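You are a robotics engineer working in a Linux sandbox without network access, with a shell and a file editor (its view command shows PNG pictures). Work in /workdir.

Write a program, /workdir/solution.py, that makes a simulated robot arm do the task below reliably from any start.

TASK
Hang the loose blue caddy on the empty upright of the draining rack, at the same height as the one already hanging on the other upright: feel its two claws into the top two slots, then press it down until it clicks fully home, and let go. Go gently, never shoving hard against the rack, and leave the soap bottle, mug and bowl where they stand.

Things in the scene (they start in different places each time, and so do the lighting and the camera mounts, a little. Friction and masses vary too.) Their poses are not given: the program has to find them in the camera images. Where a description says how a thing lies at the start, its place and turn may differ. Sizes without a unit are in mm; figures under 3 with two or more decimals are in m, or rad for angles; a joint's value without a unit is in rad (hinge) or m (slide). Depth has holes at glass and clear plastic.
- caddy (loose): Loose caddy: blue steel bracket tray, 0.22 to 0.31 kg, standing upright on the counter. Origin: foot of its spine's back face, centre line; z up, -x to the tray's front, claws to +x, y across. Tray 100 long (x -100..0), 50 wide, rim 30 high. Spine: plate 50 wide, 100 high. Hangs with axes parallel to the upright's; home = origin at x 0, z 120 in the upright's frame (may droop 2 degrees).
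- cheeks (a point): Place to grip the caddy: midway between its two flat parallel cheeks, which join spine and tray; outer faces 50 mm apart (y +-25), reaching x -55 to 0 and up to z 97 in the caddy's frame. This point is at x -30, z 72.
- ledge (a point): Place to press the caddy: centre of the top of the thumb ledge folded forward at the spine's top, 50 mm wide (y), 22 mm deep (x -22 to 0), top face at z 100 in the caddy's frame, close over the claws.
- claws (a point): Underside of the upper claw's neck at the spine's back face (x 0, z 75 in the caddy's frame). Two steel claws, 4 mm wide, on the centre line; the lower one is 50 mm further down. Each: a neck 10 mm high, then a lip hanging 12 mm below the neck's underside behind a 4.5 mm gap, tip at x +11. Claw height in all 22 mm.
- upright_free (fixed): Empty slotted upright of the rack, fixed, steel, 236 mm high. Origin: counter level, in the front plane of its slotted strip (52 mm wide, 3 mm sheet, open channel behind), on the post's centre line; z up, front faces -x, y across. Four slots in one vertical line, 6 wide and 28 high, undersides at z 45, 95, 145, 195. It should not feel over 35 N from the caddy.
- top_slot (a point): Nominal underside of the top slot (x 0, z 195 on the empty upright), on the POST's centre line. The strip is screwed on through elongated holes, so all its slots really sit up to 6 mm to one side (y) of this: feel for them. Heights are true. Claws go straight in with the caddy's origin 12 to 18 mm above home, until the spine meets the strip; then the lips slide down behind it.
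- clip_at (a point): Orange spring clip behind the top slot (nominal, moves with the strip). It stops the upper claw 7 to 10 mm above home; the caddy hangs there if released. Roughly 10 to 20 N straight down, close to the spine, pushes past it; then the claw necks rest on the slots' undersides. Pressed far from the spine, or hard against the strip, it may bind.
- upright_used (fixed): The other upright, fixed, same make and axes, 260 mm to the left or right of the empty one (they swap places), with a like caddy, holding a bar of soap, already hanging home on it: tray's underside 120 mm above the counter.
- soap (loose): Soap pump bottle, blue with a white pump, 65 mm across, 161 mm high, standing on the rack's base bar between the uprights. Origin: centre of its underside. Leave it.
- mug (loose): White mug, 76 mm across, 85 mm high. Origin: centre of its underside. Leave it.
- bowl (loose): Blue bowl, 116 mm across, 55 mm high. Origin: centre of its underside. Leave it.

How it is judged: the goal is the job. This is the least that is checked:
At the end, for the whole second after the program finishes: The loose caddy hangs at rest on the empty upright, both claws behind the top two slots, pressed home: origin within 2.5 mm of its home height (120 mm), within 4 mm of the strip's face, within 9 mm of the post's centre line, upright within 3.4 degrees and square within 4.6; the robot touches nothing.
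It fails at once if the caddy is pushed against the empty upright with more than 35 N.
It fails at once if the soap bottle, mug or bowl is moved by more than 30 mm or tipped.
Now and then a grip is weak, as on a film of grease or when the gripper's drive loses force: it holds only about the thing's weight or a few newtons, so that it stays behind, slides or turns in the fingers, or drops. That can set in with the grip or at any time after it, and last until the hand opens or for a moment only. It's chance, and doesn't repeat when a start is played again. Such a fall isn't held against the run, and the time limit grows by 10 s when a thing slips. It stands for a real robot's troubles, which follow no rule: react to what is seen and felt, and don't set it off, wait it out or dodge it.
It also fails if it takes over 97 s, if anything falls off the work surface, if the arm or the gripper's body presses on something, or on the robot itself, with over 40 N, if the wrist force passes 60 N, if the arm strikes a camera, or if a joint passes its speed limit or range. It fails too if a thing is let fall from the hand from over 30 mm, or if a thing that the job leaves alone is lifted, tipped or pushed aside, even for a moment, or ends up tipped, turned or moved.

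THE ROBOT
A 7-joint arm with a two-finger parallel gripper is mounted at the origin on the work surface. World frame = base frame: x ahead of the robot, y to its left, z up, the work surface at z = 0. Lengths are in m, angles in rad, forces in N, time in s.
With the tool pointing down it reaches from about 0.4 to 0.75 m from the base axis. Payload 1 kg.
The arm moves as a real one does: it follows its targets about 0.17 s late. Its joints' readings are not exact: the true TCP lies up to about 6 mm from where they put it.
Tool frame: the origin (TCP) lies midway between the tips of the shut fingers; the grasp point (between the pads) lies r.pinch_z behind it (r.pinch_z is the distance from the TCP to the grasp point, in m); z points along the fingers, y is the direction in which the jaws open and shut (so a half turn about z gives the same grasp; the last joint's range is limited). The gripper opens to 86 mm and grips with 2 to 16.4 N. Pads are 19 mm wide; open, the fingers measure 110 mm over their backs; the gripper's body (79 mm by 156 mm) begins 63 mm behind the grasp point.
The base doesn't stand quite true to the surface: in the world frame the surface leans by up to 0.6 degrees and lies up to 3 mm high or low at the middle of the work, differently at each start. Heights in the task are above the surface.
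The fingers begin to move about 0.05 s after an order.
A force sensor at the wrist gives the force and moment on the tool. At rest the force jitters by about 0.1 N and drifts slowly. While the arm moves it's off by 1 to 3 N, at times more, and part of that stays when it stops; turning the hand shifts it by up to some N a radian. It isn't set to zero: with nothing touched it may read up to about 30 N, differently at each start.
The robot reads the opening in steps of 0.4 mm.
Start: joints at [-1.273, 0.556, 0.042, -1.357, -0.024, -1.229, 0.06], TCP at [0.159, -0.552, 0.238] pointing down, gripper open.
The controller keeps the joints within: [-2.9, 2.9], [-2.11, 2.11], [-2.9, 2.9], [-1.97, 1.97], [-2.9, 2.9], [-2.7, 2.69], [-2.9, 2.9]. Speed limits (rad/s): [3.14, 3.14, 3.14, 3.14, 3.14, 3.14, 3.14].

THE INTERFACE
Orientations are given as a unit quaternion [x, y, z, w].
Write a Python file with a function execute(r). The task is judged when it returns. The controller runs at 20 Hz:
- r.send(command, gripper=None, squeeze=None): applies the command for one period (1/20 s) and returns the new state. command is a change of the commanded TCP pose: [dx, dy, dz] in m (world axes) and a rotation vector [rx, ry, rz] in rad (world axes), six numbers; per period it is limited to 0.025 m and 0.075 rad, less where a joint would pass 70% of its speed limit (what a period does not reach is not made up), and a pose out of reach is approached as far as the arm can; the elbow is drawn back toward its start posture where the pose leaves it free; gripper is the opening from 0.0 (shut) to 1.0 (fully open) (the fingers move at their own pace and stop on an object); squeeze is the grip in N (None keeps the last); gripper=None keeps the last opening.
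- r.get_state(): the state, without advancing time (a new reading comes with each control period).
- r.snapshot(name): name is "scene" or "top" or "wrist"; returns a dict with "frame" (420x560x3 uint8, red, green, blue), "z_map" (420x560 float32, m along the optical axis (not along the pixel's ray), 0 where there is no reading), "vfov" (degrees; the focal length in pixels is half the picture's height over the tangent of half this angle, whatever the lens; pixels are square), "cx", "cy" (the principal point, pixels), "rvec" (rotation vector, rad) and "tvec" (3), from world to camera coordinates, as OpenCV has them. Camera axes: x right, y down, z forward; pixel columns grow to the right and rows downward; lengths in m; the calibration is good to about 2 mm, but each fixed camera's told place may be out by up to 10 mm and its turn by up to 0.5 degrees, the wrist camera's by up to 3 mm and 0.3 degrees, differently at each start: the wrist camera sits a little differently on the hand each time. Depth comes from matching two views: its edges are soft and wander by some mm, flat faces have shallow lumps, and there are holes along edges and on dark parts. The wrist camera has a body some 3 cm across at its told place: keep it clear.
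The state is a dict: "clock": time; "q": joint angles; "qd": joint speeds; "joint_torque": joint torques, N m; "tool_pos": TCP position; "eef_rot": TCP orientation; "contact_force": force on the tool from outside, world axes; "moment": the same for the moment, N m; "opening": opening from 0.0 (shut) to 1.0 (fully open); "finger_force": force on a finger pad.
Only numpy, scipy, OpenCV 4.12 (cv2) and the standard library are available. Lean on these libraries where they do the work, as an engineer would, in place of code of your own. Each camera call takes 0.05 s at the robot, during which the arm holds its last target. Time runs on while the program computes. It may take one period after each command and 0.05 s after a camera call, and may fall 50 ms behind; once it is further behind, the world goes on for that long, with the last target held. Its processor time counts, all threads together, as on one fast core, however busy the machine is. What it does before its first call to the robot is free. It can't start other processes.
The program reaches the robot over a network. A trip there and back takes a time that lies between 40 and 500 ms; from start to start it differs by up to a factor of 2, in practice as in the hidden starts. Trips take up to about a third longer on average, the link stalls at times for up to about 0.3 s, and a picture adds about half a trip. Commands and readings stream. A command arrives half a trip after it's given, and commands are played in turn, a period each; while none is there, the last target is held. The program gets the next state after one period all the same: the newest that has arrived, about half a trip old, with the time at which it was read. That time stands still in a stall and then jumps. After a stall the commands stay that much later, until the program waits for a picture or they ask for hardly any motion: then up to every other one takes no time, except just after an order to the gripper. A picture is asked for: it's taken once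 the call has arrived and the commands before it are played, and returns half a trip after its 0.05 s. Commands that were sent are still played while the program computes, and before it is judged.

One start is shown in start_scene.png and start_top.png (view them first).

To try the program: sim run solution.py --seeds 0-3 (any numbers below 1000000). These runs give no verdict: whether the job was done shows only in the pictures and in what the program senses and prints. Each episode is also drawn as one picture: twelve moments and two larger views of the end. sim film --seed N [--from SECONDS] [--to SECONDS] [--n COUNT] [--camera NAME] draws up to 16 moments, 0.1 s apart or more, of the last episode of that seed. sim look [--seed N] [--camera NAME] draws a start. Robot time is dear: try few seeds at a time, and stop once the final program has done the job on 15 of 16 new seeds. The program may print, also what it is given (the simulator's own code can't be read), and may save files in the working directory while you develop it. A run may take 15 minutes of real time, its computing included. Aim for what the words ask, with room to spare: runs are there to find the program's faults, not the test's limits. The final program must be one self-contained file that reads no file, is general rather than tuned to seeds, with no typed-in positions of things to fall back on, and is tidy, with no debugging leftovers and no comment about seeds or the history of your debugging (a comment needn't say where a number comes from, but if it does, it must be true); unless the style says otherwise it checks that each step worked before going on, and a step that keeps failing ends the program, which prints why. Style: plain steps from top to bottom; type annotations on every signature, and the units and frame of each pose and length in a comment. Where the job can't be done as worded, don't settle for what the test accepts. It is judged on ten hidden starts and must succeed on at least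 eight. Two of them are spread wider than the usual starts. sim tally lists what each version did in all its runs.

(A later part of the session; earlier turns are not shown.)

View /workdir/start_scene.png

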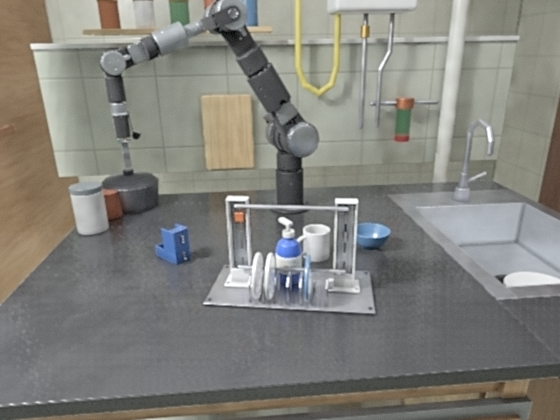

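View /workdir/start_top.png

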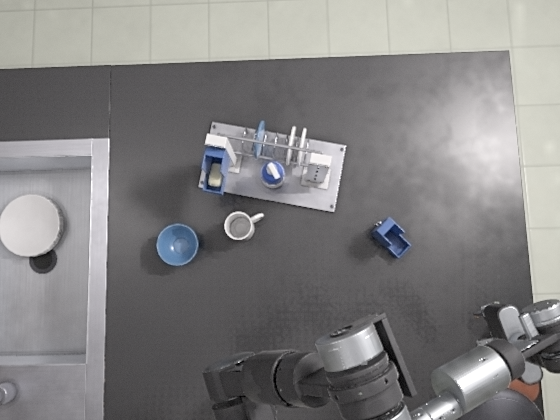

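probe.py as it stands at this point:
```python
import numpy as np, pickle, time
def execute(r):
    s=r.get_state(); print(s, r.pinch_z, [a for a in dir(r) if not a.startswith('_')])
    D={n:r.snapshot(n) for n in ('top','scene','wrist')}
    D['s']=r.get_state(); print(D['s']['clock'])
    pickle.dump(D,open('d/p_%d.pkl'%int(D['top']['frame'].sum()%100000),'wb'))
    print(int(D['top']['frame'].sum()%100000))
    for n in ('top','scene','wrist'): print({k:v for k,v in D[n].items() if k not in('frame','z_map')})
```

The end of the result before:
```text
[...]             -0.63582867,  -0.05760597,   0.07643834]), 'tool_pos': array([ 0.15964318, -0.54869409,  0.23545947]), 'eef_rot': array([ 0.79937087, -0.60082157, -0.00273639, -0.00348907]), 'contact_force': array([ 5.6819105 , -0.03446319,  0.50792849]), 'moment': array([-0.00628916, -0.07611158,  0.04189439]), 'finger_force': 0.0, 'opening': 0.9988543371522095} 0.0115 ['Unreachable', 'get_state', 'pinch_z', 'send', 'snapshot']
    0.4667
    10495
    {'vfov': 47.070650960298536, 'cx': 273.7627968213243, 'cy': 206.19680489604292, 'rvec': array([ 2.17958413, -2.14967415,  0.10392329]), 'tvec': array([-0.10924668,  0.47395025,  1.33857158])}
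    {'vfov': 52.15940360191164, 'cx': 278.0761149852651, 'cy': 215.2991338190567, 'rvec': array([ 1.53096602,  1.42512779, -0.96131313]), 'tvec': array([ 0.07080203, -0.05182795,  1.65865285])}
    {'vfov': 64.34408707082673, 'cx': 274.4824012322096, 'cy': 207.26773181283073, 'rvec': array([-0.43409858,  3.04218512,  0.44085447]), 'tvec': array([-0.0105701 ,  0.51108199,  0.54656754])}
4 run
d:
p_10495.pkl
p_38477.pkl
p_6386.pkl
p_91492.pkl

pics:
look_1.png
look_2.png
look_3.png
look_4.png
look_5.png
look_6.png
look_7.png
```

```bash
cd /workdir; cat > u.py <<'E'
import numpy as np,cv2,pickle
from scipy.spatial.transform import Rotation as Ro
np.set_printoptions(precision=4,suppress=True,linewidth=150)
def cloud(s):
    z=s['z_map'];h,w=z.shape;f=h/2/np.tan(np.radians(s['vfov'])/2)
    v,u=np.mgrid[:h,:w];P=np.dstack([(u-s['cx'])/f*z,(v-s['cy'])/f*z,z])
    R=Ro.from_rotvec(s['rvec']).as_matrix()
    return (P-s['tvec'])@R, z>0
def hm(s,lo=-.02,hi=.26):
    P,ok=cloud(s);c=cv2.applyColorMap(np.clip((P[...,2]-lo)/(hi-lo)*255,0,255).astype('u1'),cv2.COLORMAP_TURBO);c[~ok]=0;return c
def cam(s):
    R=Ro.from_rotvec(s['rvec']).as_matrix();return R.T,-R.T@s['tvec']
E
python3 -c "
from u import *
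rows=[]
for n in (6386,91492):
    D=pickle.load(open(f'd/p_{n}.pkl','rb'))
    a=np.hstack([D['top']['frame'][...,::-1],hm(D['top'])])
    rows.append(np.hstack([cv2.resize(x[90:290,100:430],None,fx=3,fy=3,interpolation=cv2.INTER_NEAREST) for x in (D['top']['frame'][...,::-1],hm(D['top']))]))
    for k in ('top','scene'):print(cam(D[k])[1])
    R,p=cam(D['wrist']);Rt=Ro.from_quat(D['s']['eef_rot']).as_matrix();print(Rt.T@R,Rt.T@(p-D['s']['tool_pos']),Rt)
cv2.imwrite('m.png',np.vstack(rows))
cv2.imwrite('m2.png',np.vstack([np.hstack([D[k]['frame'][...,::-1],hm(D[k])]) for k in ('scene','wrist')]))
"
```

View /workdir/m.png

View /workdir/m2.png

```text
[ 0.324  -0.1046  1.3706]
[ 1.5633 -0.2106  0.5807]
[[ 0.0008 -0.9614 -0.2752]
 [ 1.      0.001  -0.0006]
 [ 0.0008 -0.2752  0.9614]] [ 0.0724  0.0119 -0.1444] [[ 0.278  -0.9606 -0.0002]
 [-0.9605 -0.278   0.0089]
 [-0.0086 -0.0022 -1.    ]]
[ 0.3293 -0.0741  1.3479]
[ 1.5538 -0.1852  0.5666]
[[ 0.0009 -0.9614 -0.2752]
 [ 1.      0.0011 -0.0005]
 [ 0.0008 -0.2752  0.9614]] [ 0.0724  0.0118 -0.1444] [[ 0.2776 -0.9607 -0.0003]
 [-0.9606 -0.2776  0.0088]
 [-0.0086 -0.0021 -1.    ]]
```

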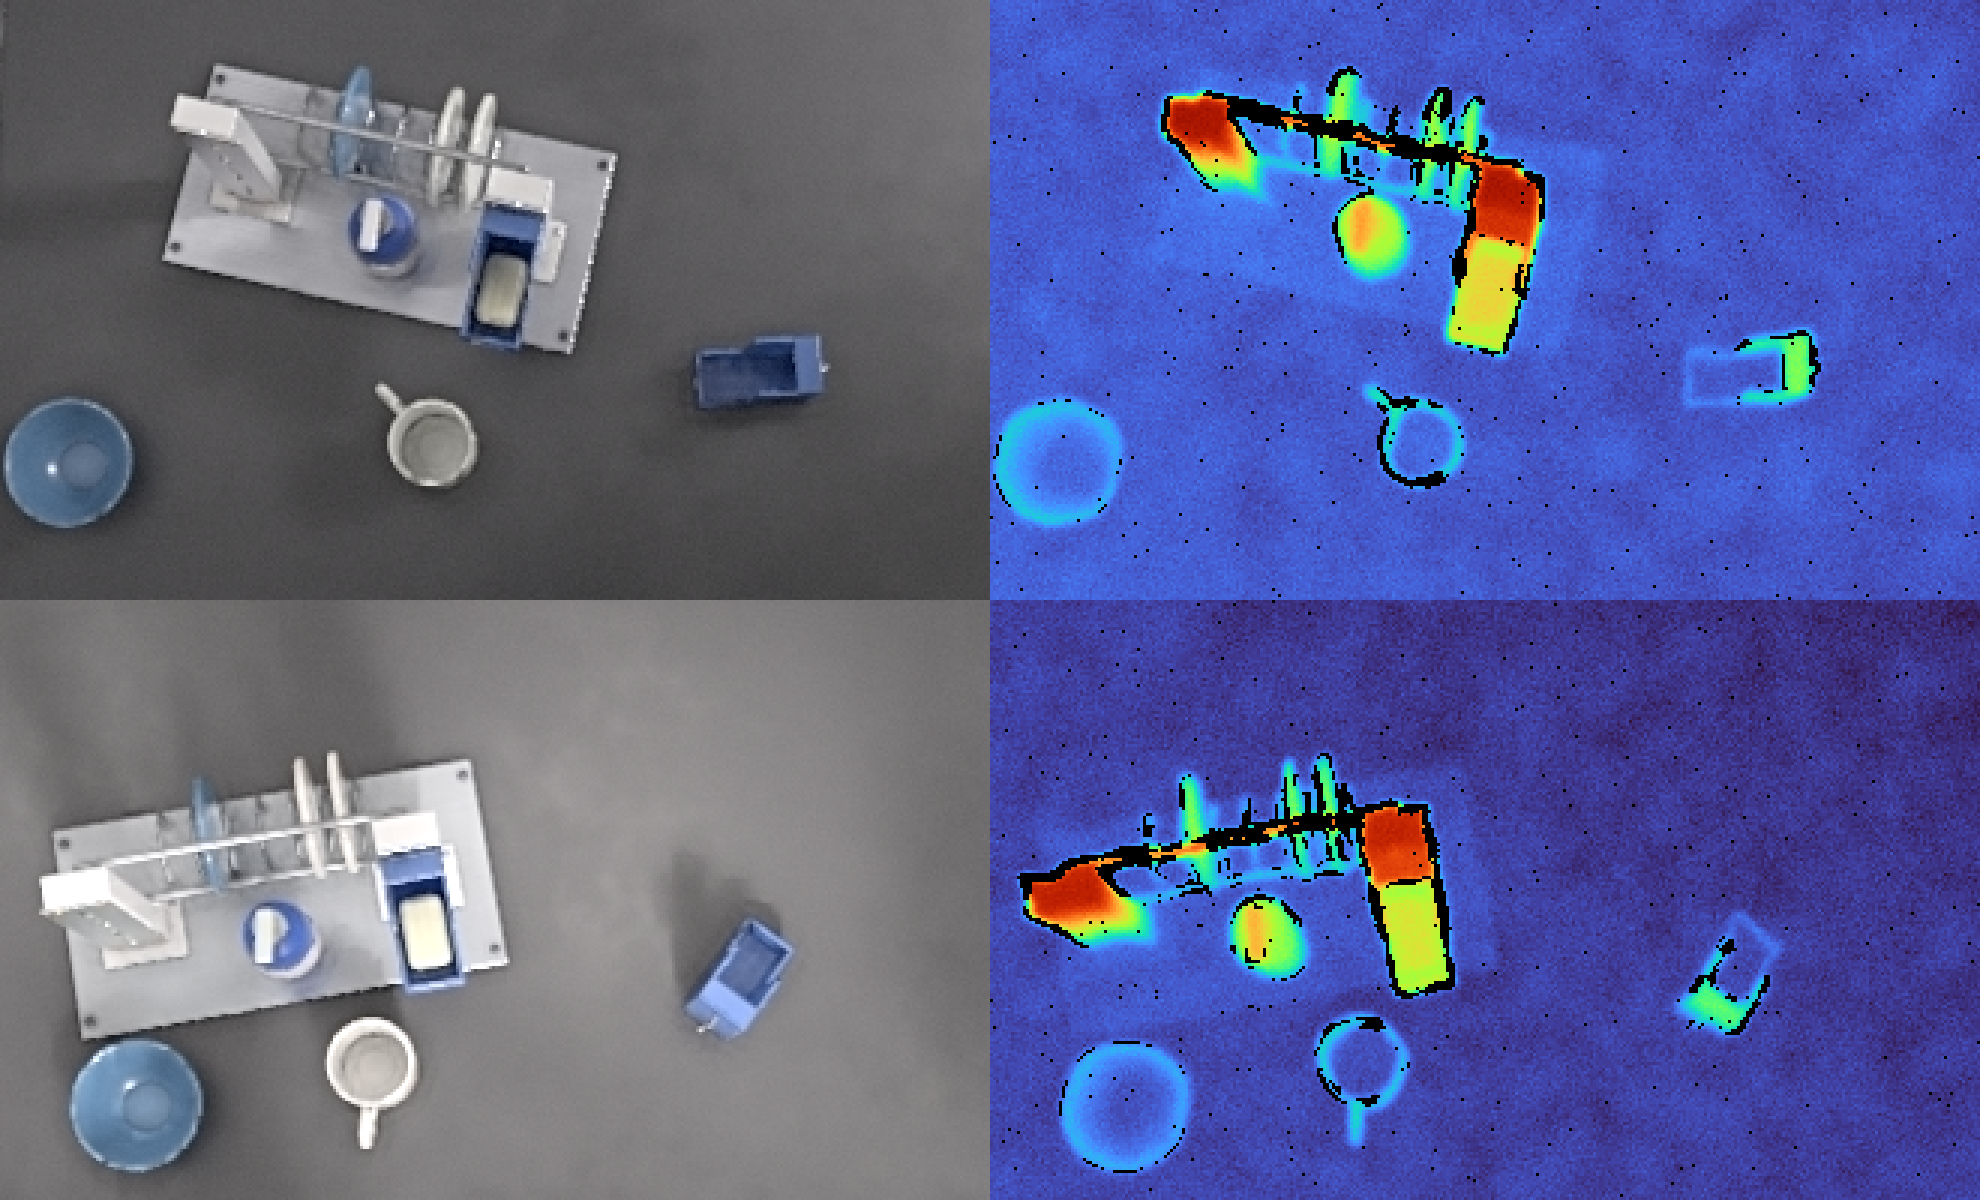

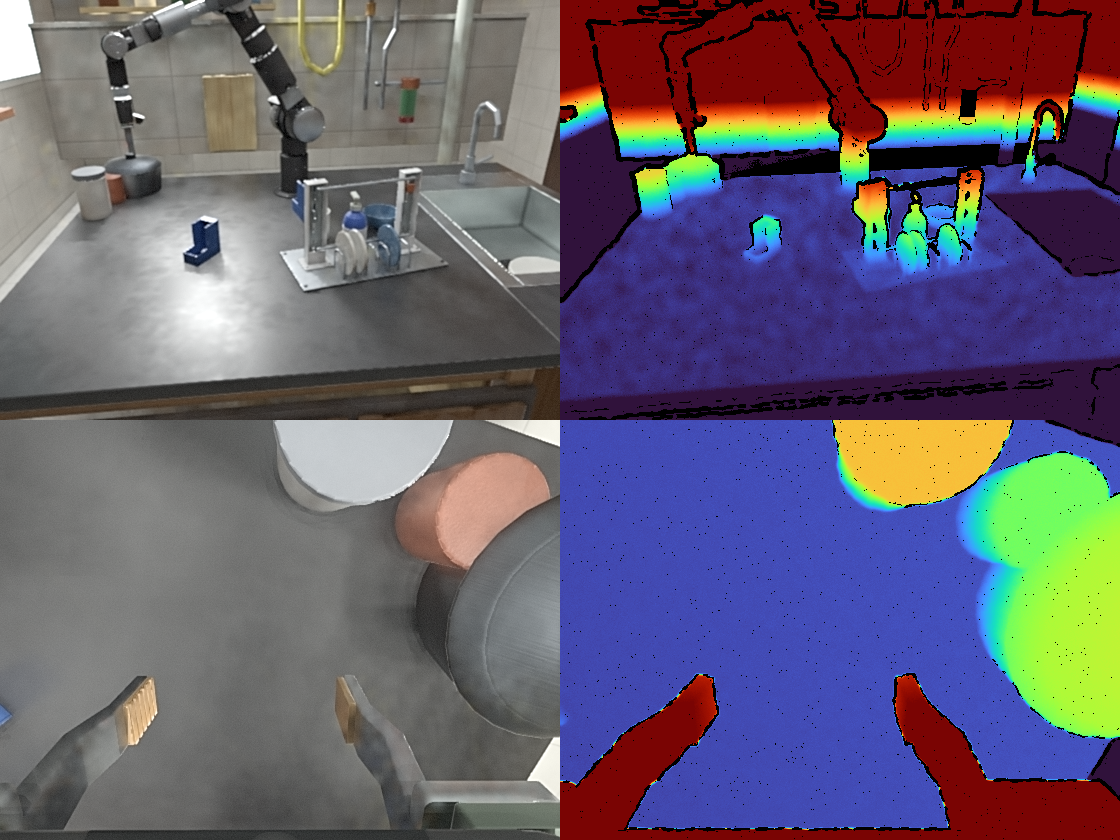

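```bash
cd /workdir; cat > co.py <<'E'
import numpy as np,cv2
from scipy import ndimage as ni
from u import cloud
def plane(P):
    A=np.c_[P[:,:2],np.ones(len(P))];k=np.abs(P[:,2]-np.median(P[:,2]))<.012
    for t in(.006,.004,.003):
        c=np.linalg.lstsq(A[k],P[k,2],rcond=None)[0];k=np.abs(A@c-P[:,2])<t
    return c
def coarse(s,v=False):
    P,ok=cloud(s);r=np.hypot(P[...,0],P[...,1])
    ok&=(P[...,0]>.25)&(r<.95)&(np.abs(P[...,1])<.55)
    c=plane(P[ok&(np.abs(P[...,2])<.03)][::9]);H=P[...,2]-P[...,:2]@c[:2]-c[2];P=np.dstack([P[...,:2],H])
    hsv=cv2.cvtColor(s['frame'],cv2.COLOR_RGB2HSV);blue=(hsv[...,0]>100)&(hsv[...,0]<125)&(hsv[...,1]>90)
    m=ni.binary_opening(ok&(H>.205)&(H<.255)&~blue,np.ones((4,4)));L,n=ni.label(m)
    T=[np.median(P[L==i],0) for i in range(1,n+1)]
    if v:print(c,[(t,(L==i+1).sum()) for i,t in enumerate(T)])
    a,b=min(((a,b) for a in T for b in T),key=lambda p:abs(np.linalg.norm(p[0]-p[1])-.26))
    B=P[ok&blue&(H>.11)];cnt=lambda t:(np.linalg.norm(B[:,:2]-t[:2],axis=1)<.08).sum()
    if cnt(a)>cnt(b):a,b=b,a
    d=(a-b)*np.sign(a[1]-b[1]);yaw=np.arctan2(-d[0],d[1])
    L,n=ni.label(ni.binary_closing(blue,np.ones((3,3))))
    for i in range(1,n+1):
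        Q=P[(L==i)&ok]
        if len(Q)<100:continue
        rc=cv2.minAreaRect(Q[:,:2].astype('f4')*1000);h=np.percentile(Q[:,2],95)
        if v:print(len(Q),np.round(rc[0]),np.round(rc[1]),h)
        if .08<h<.115 and np.linalg.norm(Q[:,:2].mean(0)-(a+b)[:2]/2)>.15:
            cc=np.array(rc[0])/1000;hi=Q[Q[:,2]>.08,:2].mean(0)-cc;cad=(cc,np.arctan2(hi[1],hi[0]))
    return a,yaw,cad
if __name__=='__main__':
    import pickle
    for n in(6386,91492,38477,10495):print(coarse(pickle.load(open(f'd/p_{n}.pkl','rb'))['top'],True))
E
python3 co.py
```

```text
[-0.0042  0.0049  0.0102] [(array([0.6566, 0.1551, 0.2329]), np.int64(249)), (array([ 0.6016, -0.0892,  0.2323]), np.int64(223))]
150 [595.  19.] [31. 61.] 0.12971464160174406
276 [576. -85.] [48. 28.] 0.22379461067318437
696 [ 477. -309.] [ 52. 101.] 0.09950586555195315
957 [393. 319.] [ 99. 102.] 0.04481223036323539
(array([0.6566, 0.1551, 0.2329]), np.float64(-0.2214393099597022), (array([ 0.4765, -0.3086]), np.float64(-1.5016629127577392)))
[-0.0102  0.0069  0.0031] [(array([0.5614, 0.0008, 0.2318]), np.int64(290)), (array([0.5107, 0.2471, 0.2324]), np.int64(322))]
185 [536.  -6.] [33. 43.] 0.22023404544856037
149 [500. 103.] [54. 26.] 0.12466860772667789
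521 [ 477. -301.] [ 50. 102.] 0.09998437244961145
957 [351. 243.] [101. 101.] 0.041553656889967254
(array([0.5107, 0.2471, 0.2324]), np.float64(0.2029937831261095), (array([ 0.4773, -0.3009]), np.float64(2.4968050672915223)))
[0.0026 0.0089 0.0064] [(array([0.6667, 0.1647, 0.2323]), np.int64(284)), (array([ 0.6224, -0.079 ,  0.2325]), np.int64(220))]
248 [598. -76.] [42. 26.] 0.22684332259146722
160 [605.  52.] [40. 51.] 0.13358686360806166
425 [ 514. -323.] [47. 97.] 0.10025859044099654
1001 [390. 295.] [104. 104.] 0.04190203461449428
(array([0.6667, 0.1647, 0.2323]), np.float64(-0.17997302065139223), (array([ 0.5143, -0.3227]), np.float64(-0.407853347590652)))
[ 0.0062 -0.0014  0.002 ] [(array([ 0.6864, -0.0606,  0.2342]), np.int64(223)), (array([0.6734, 0.1876, 0.232 ]), np.int64(274))]
245 [661. -65.] [26. 39.] 0.2246458901410615
168 [650.  78.] [55. 53.] 0.12276967319207727
629 [ 390. -344.] [53. 97.] 0.09723143529430918
894 [370. 269.] [ 97. 102.] 0.046483710561419034
(array([0.6734, 0.1876, 0.232 ]), np.float64(0.05212904494993206), (array([ 0.3899, -0.3443]), np.float64(-0.7377535012614531)))
```

```bash
cd /workdir; cat > probe.py <<'E'
import numpy as np, pickle, sys
sys.path.insert(0,'/workdir')
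from scipy.spatial.transform import Rotation as Ro
from co import coarse
def ori(yaw,t=0): return Ro.from_euler('z',yaw)*Ro.from_euler('y',-t)*Ro.from_euler('x',np.pi)
def execute(r):
    D={'top':r.snapshot('top')};LOG=[];s=r.get_state()
    C={'p':s['tool_pos'].copy(),'R':Ro.from_quat(s['eef_rot'])}
    def step(p,R,**k):
        s=r.send(np.r_[p-C['p'],(R*C['R'].inv()).as_rotvec()],**k);C['p']=p;C['R']=R;LOG.append((p,R.as_quat(),s));return s
    def move(p,R,v=.25,w=1.):
        p0,R0=C['p'],C['R'];rv=(R*R0.inv()).as_rotvec();n=int(max(np.linalg.norm(p-p0)/v,np.linalg.norm(rv)/w,.4)*1.5*20)+1
        for i in range(1,n+1):
            a=i/n;a=a*a*(3-2*a);step(p0+(p-p0)*a,Ro.from_rotvec(rv*a)*R0)
    def snap(n):
        for i in range(12):s=step(C['p'],C['R'])
        D[n]=r.snapshot('wrist');s=r.get_state();D[n]['s']=s
        print(n,round(s['clock'],2),np.round(s['q'],2),np.round((s['tool_pos']-C['p'])*1000,1),np.round((Ro.from_quat(s['eef_rot'])*C['R'].inv()).as_rotvec(),4),np.round(s['contact_force'],1))
    u,yaw,(c,cy)=coarse(D['top']);D['co']=(u,yaw,c,cy)
    snap('start')
    rad=np.arctan2(c[1],c[0])
    move(np.r_[c,.2],ori(rad));snap('c1')
    move(np.r_[c,.13],ori(rad));snap('c2')
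    X=np.array([np.cos(yaw),np.sin(yaw),0]);o=np.r_[u[:2],0]-.012*X
    move(np.r_[c,.28],ori(rad))
    move(o-.12*X+[0,0,.28],ori(yaw,.3));snap('u0')
    move(o-.08*X+[0,0,.21],ori(yaw,.7));snap('u1')
    move(o-.05*X+[0,0,.2],ori(yaw,.45));snap('u2')
    move(o-.055*X+[0,0,.207],ori(yaw,0));snap('u3')
    D['log']=LOG
    n=int(D['top']['frame'].sum()%100000);print(n);pickle.dump(D,open('d/e_%d.pkl'%n,'wb'))
E
sim run probe.py --seeds 0-1; ls d
```

```text
seed 0: ran (16.29 s, 0.16 s of it while the program computed)
  peaks (forces smoothed over 0.04 s; joint_speed as a share of its limit): {'wrist_N': 1.19, 'joint_speed': 0.5}
  printed:
    start 1.07 [-1.27  0.56  0.04 -1.37 -0.02 -1.23  0.06] [-0.1 -0.   0. ] [-0.      0.0001 -0.0002] [  6.3  12.1 -20.3]
    c1 4.28 [-0.63  0.55  0.15 -1.47 -0.09 -1.12  0.11] [-0.3 -3.9  3. ] [-0.0069 -0.0059 -0.0007] [  5.4  12.2 -20.3]
    c2 5.74 [-0.59  0.64  0.09 -1.55 -0.07 -0.96  0.09] [-1.1 -3.3  2.5] [-0.0058 -0.0045 -0.0009] [  5.6  11.9 -20.1]
    u0 10.5 [ 0.45  0.34  0.04 -1.65 -0.27 -0.94  0.85] [-0.2 -4.   3.1] [-0.0042 -0.0083 -0.002 ] [  5.3  11.7 -20.4]
    u1 11.96 [ 0.99  0.63 -0.63 -1.92 -0.69 -0.2   1.43] [-0.6 -4.2  2.7] [-0.0029 -0.0073 -0.0029] [  6.1  11.7 -21.1]
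    u2 13.39 [ 0.54  0.52 -0.14 -1.71 -0.38 -0.57  0.94] [-0.4 -3.5  2.9] [-0.0017 -0.0073 -0.0018] [  5.3  11.6 -20.7]
    u3 14.89 [ 0.24  0.64  0.14 -1.29 -0.09 -1.21  0.6 ] [-0.4 -2.1  3. ] [-0.0015 -0.0077  0.0015] [  5.1  11.5 -20.3]
    6386
seed 1: ran (16.4 s, 0.07 s of it while the program computed)
  peaks (forces smoothed over 0.04 s; joint_speed as a share of its limit): {'wrist_N': 1.25, 'joint_speed': 0.66}
  printed:
    start 0.97 [-1.27  0.56  0.04 -1.37 -0.02 -1.23  0.06] [-0.1 -0.   0. ] [-0.      0.0001 -0.0002] [  1.9 -11.2  -5.4]
    c1 4.26 [-0.62  0.54  0.15 -1.49 -0.09 -1.11  0.11] [-0.1 -3.8  3. ] [-0.0067 -0.006  -0.0005] [  2.2 -10.8  -5.3]
    c2 5.7 [-0.58  0.63  0.08 -1.56 -0.06 -0.95  0.09] [-0.9 -3.3  2.6] [-0.0057 -0.0046 -0.0006] [  2.1 -10.8  -5.2]
    u0 10.66 [ 0.79  0.1  -0.13 -1.95 -0.17 -0.82  0.56] [-0.1 -3.8  3. ] [-0.0013 -0.0092 -0.0011] [  2.  -10.1  -4.9]
    u1 12.11 [ 1.48  0.56 -1.04 -1.97  0.68 -0.43 -0.12] [-19.8  -4.9  17.6] [-0.0225  0.1695  0.0029] [  1.8 -10.5  -5.1]
    u2 13.56 [ 1.16  0.58 -0.84 -1.73  0.52 -0.77 -0.06] [-18.8  -4.3  18.5] [-0.0218  0.1671  0.0007] [  2.1 -10.3  -4.7]
    u3 15.06 [ 0.77  0.63 -0.45 -1.4   0.31 -1.34  0.08] [-19.4  -5.   17.8] [-0.024   0.1684 -0.0053] [  2.3 -10.1  -5.5]
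    91492
seed 0 drawn, picture: /workdir/pics/film_6_0.png
seed 1 drawn, picture: /workdir/pics/film_6_1.png
2 run
e_6386.pkl
e_91492.pkl
p_10495.pkl
p_38477.pkl
p_6386.pkl
p_91492.pkl
```

```bash
cd /workdir; python3 -c "
from u import *
for n,o in ((6386,'m.png'),(91492,'m2.png')):
    D=pickle.load(open(f'd/e_{n}.pkl','rb'))
    cv2.imwrite(o,np.vstack([np.hstack([f(D[k]) for k in ks]) for ks in (('c1','c2','u0'),('u1','u2','u3')) for f in (lambda s:s['frame'][...,::-1],hm)]))
"
```

View /workdir/m.png

View /workdir/m2.png

View /workdir/pics/film_6_1.png

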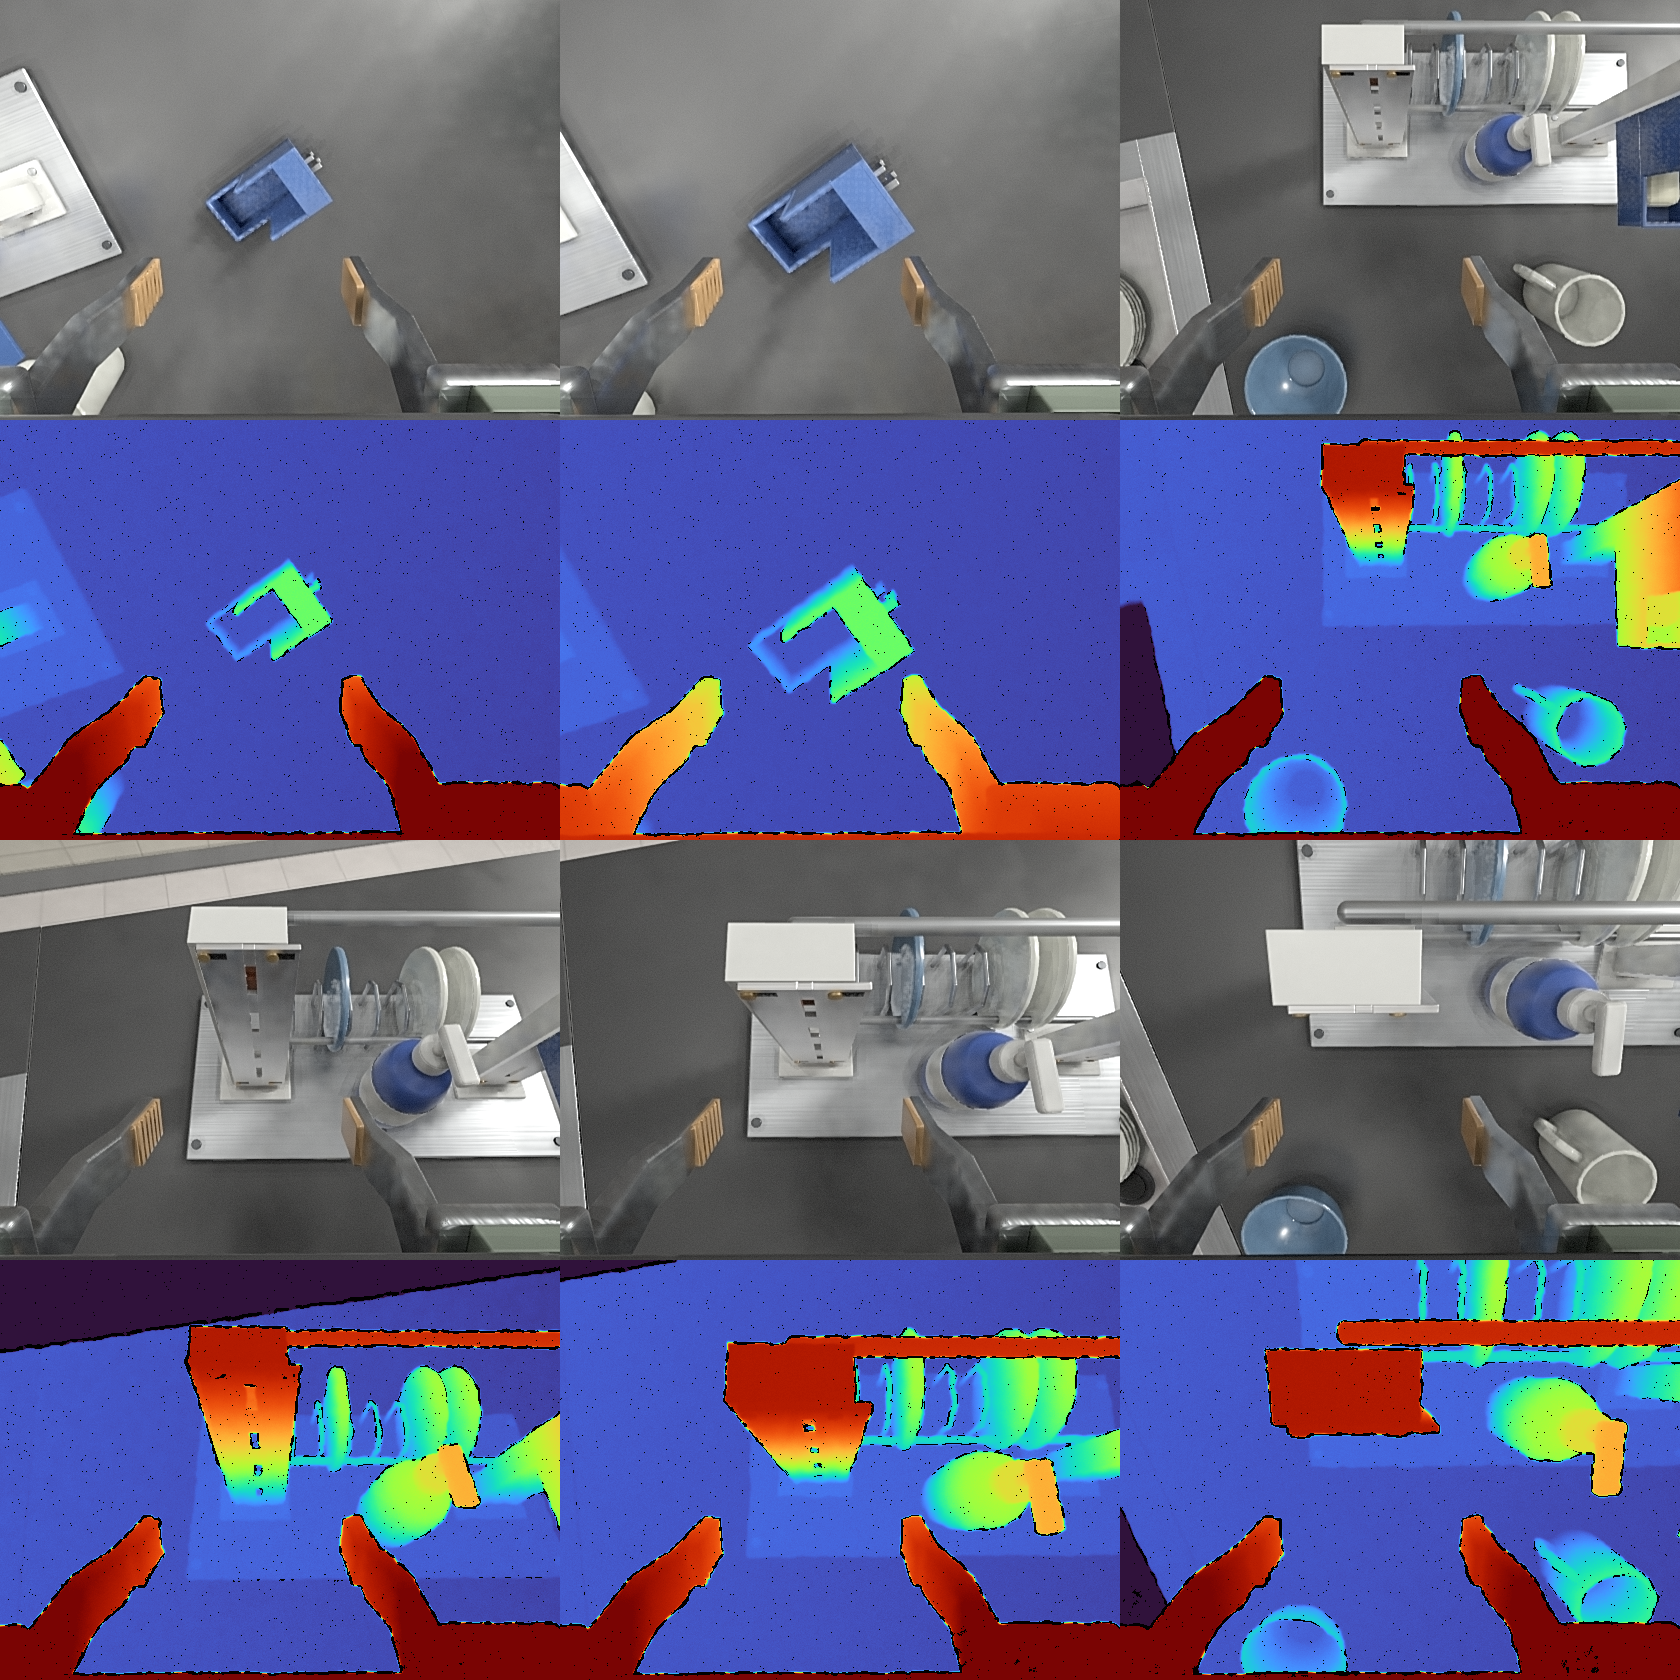

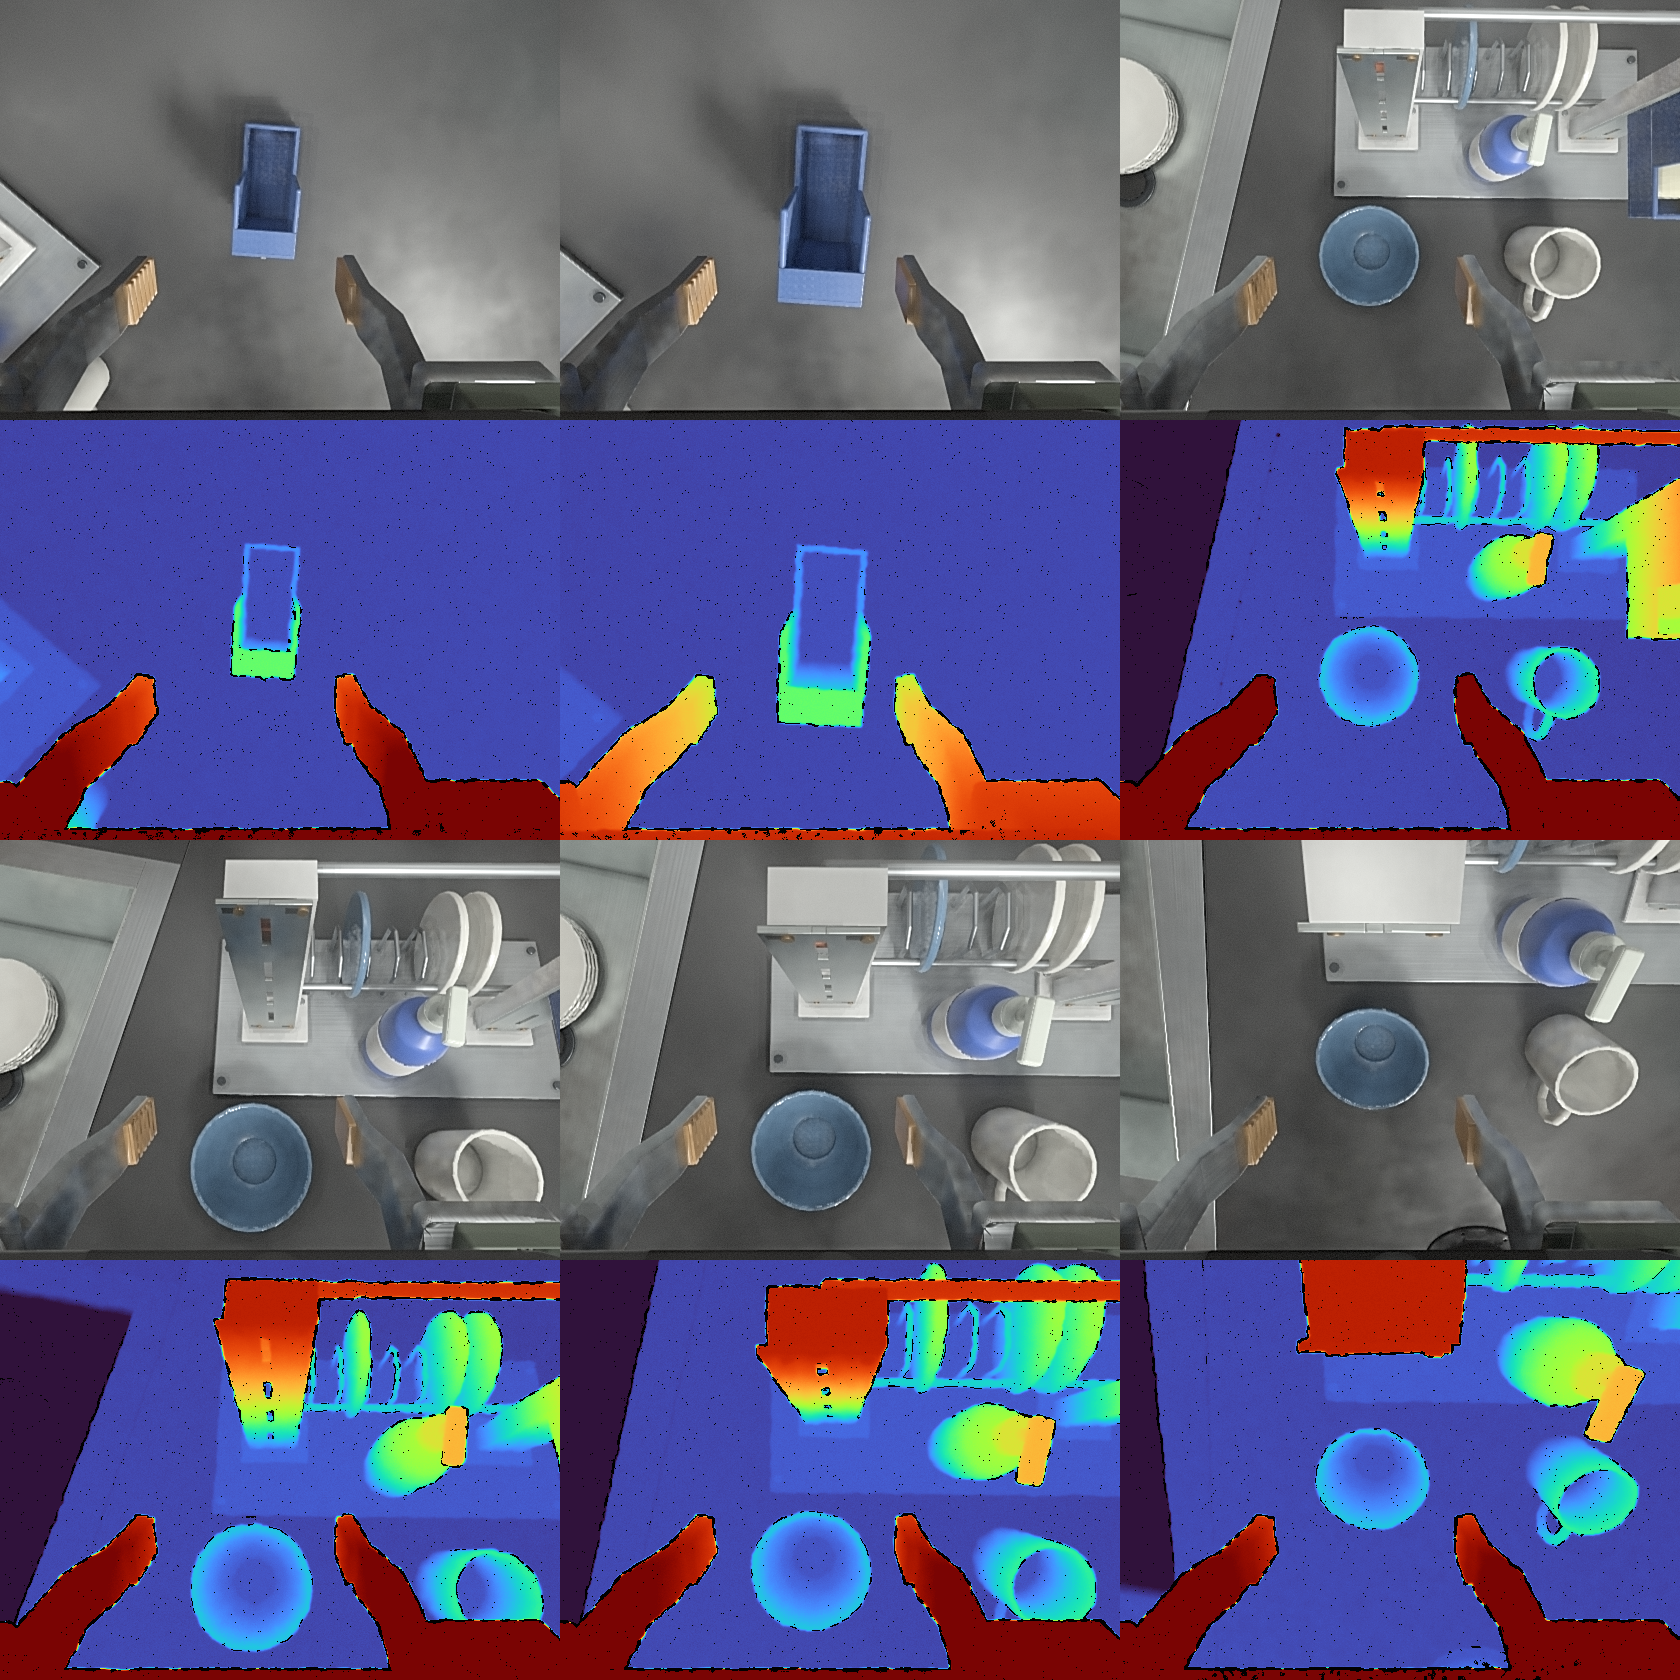

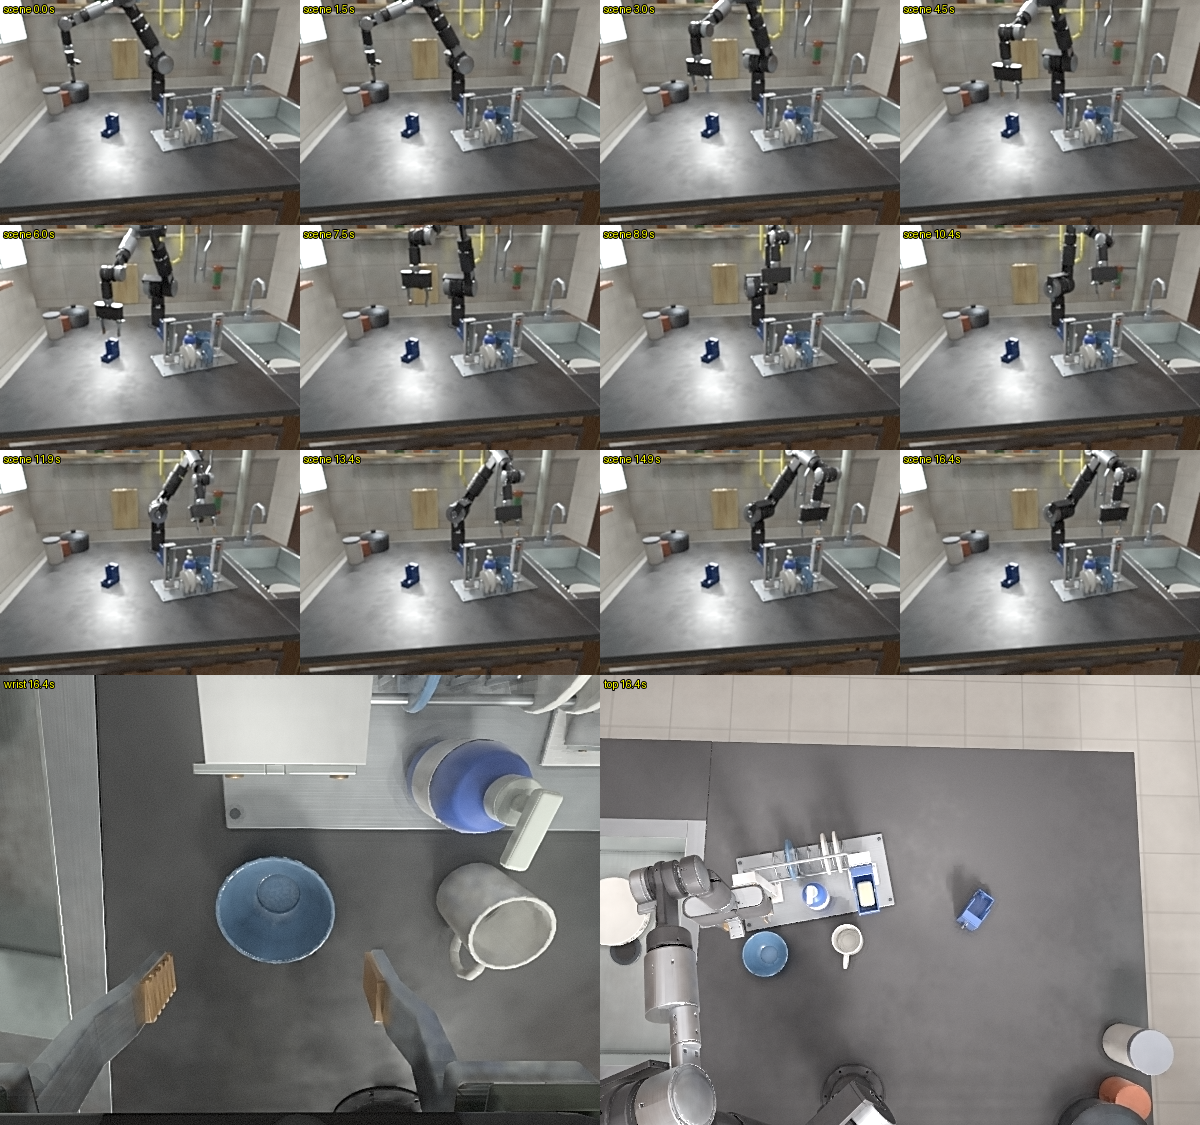

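```bash
cd /workdir; cat > a.py <<'E'
from u import *
D=pickle.load(open('d/e_6386.pkl','rb'));E=pickle.load(open('d/e_91492.pkl','rb'))
z=lambda a:cv2.resize(a,None,fx=4,fy=4,interpolation=cv2.INTER_CUBIC)
cv2.imwrite('m.png',np.vstack([np.hstack([z(D['c2']['frame'][120:300,180:360,::-1]),z(D['u1']['frame'][60:240,160:340,::-1])]),np.hstack([z(D['u2']['frame'][70:250,150:330,::-1]),z(E['u2']['frame'][10:190,180:360,::-1])])]))
L=D['log']
for i in list(range(55,80,1)): p,q,s=L[i];print(i,round(s['clock'],3),p*1000,(s['tool_pos']-p)*1000,s['contact_force'])
# kinematics
from scipy.optimize import least_squares
S=[l[2] for l in L[::5]+E['log'][::5]]
def fk(q,a,sg):
    R=Ro.identity();p=np.zeros(3)
    for i,ax in enumerate('zyzyzyz'):
        p=p+R.apply(a[3*i:3*i+3]);R=R*Ro.from_euler(ax,sg[i]*q[i])
    return p+R.apply([0,0,a[21]]),R
sg=[1,1,1,-1,1,-1,1]
for sg in ([1,1,1,-1,1,-1,1],[1,1,1,-1,-1,-1,1]):
  f=least_squares(lambda a:np.r_[np.concatenate([fk(s['q'],a,sg)[0]-s['tool_pos'] for s in S]),1e-3*a],np.zeros(22));print(f.cost,f.x[:21].reshape(7,3),f.x[21])
E
python3 a.py
```

View /workdir/m.png

```text
55 3.275 [ 470.2975 -313.3313  200.6978] [-26.1241 -22.4361   7.6685] [  5.9135  12.0064 -19.7956]
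56 3.325 [ 472.9734 -311.3041  200.3983] [-23.0037 -20.192    6.7095] [  6.3486  11.2061 -20.7042]
57 3.375 [ 474.9272 -309.8239  200.1796] [-19.5743 -17.7883   5.8979] [  5.0706  11.5308 -20.8024]
58 3.425 [ 476.1248 -308.9167  200.0455] [-15.9826 -15.2265   5.1588] [  5.0847  12.0329 -20.044 ]
59 3.475 [ 476.5316 -308.6085  200.    ] [-12.2096 -12.494    4.5187] [  5.4656  12.4513 -20.6285]
60 3.5 [ 476.5316 -308.6085  200.    ] [-10.3608 -11.1229   4.2155] [  5.868   12.582  -20.8999]
61 3.575 [ 476.5316 -308.6085  200.    ] [-5.8312 -7.789   3.5669] [  5.5487  11.8443 -20.5576]
62 3.625 [ 476.5316 -308.6085  200.    ] [-3.4268 -5.9421  3.2403] [  5.1606  11.7088 -21.225 ]
63 3.675 [ 476.5316 -308.6085  200.    ] [-1.5242 -4.4413  3.0534] [  5.0305  11.9867 -20.4609]
64 3.725 [ 476.5316 -308.6085  200.    ] [-0.0771 -3.2666  2.9355] [  4.92    12.0043 -20.4696]
65 3.775 [ 476.5316 -308.6085  200.    ] [ 0.8411 -2.6859  2.909 ] [  5.6352  12.0524 -20.4113]
66 3.817 [ 476.5316 -308.6085  200.    ] [ 0.7903 -2.8742  3.0096] [  5.8709  12.2245 -20.4439]
67 3.875 [ 476.5316 -308.6085  200.    ] [ 0.2158 -3.6347  3.1091] [  5.532   12.0478 -20.2898]
68 3.925 [ 476.5316 -308.6085  200.    ] [-0.2506 -4.1755  3.093 ] [  5.07    12.0013 -20.5154]
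69 3.975 [ 476.5316 -308.6085  200.    ] [-0.3674 -4.1928  3.0829] [  5.2208  11.9546 -20.3359]
70 4.017 [ 476.5316 -308.6085  200.    ] [-0.2797 -4.0226  3.0464] [  5.0564  12.3682 -20.3181]
71 4.075 [ 476.5316 -308.6085  200.    ] [-0.1624 -3.8305  3.0534] [  5.2887  12.2689 -20.2821]
72 4.333 [ 476.5316 -308.6085  198.8211] [-0.2456 -3.7956  4.1966] [  5.2715  12.2637 -20.4044]
73 4.383 [ 476.5316 -308.6085  195.5394] [-0.2459 -3.7813  7.454 ] [  5.3146  12.1763 -20.4697]
74 4.425 [ 476.5316 -308.6085  190.5371] [-0.2818 -3.7877 12.4634] [  5.2682  12.2786 -20.4244]
75 4.483 [ 476.5316 -308.6085  184.1966] [-0.4124 -3.8224 18.6784] [  5.2907  12.3517 -20.3639]
76 4.525 [ 476.5316 -308.6085  176.9003] [-0.5678 -3.8184 25.6016] [  5.2132  12.5418 -20.127 ]
77 4.583 [ 476.5316 -308.6085  169.0305] [ 0.5083 -4.4811 32.0949] [  5.1953  12.2231 -20.2438]
78 4.633 [ 476.5316 -308.6085  160.9695] [ 2.4193 -5.7258 38.0697] [  6.1911  11.9497 -19.6227]
79 4.675 [ 476.5316 -308.6085  153.0997] [ 2.71   -5.9197 42.4808] [  5.6104  11.2081 -19.472 ]
1.3016138812847542e-07 [[ 0.      0.      0.1411]
 [ 0.      0.0471  0.1411]
 [-0.      0.0471  0.2266]
 [ 0.     -0.0363  0.2266]
 [-0.     -0.0363  0.1759]
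 [ 0.     -0.023   0.1759]
 [-0.     -0.023   0.1546]] 0.1546095722781084
0.023134918697798677 [[ 0.0169  0.0166  0.0236]
 [ 0.1497  0.037   0.0236]
 [-0.1498  0.037   0.2136]
 [ 0.2247 -0.1005  0.2136]
 [ 0.1767 -0.1005  0.1009]
 [-0.2257  0.039   0.1009]
 [ 0.0835  0.039   0.0589]] 0.05889488197426513
```

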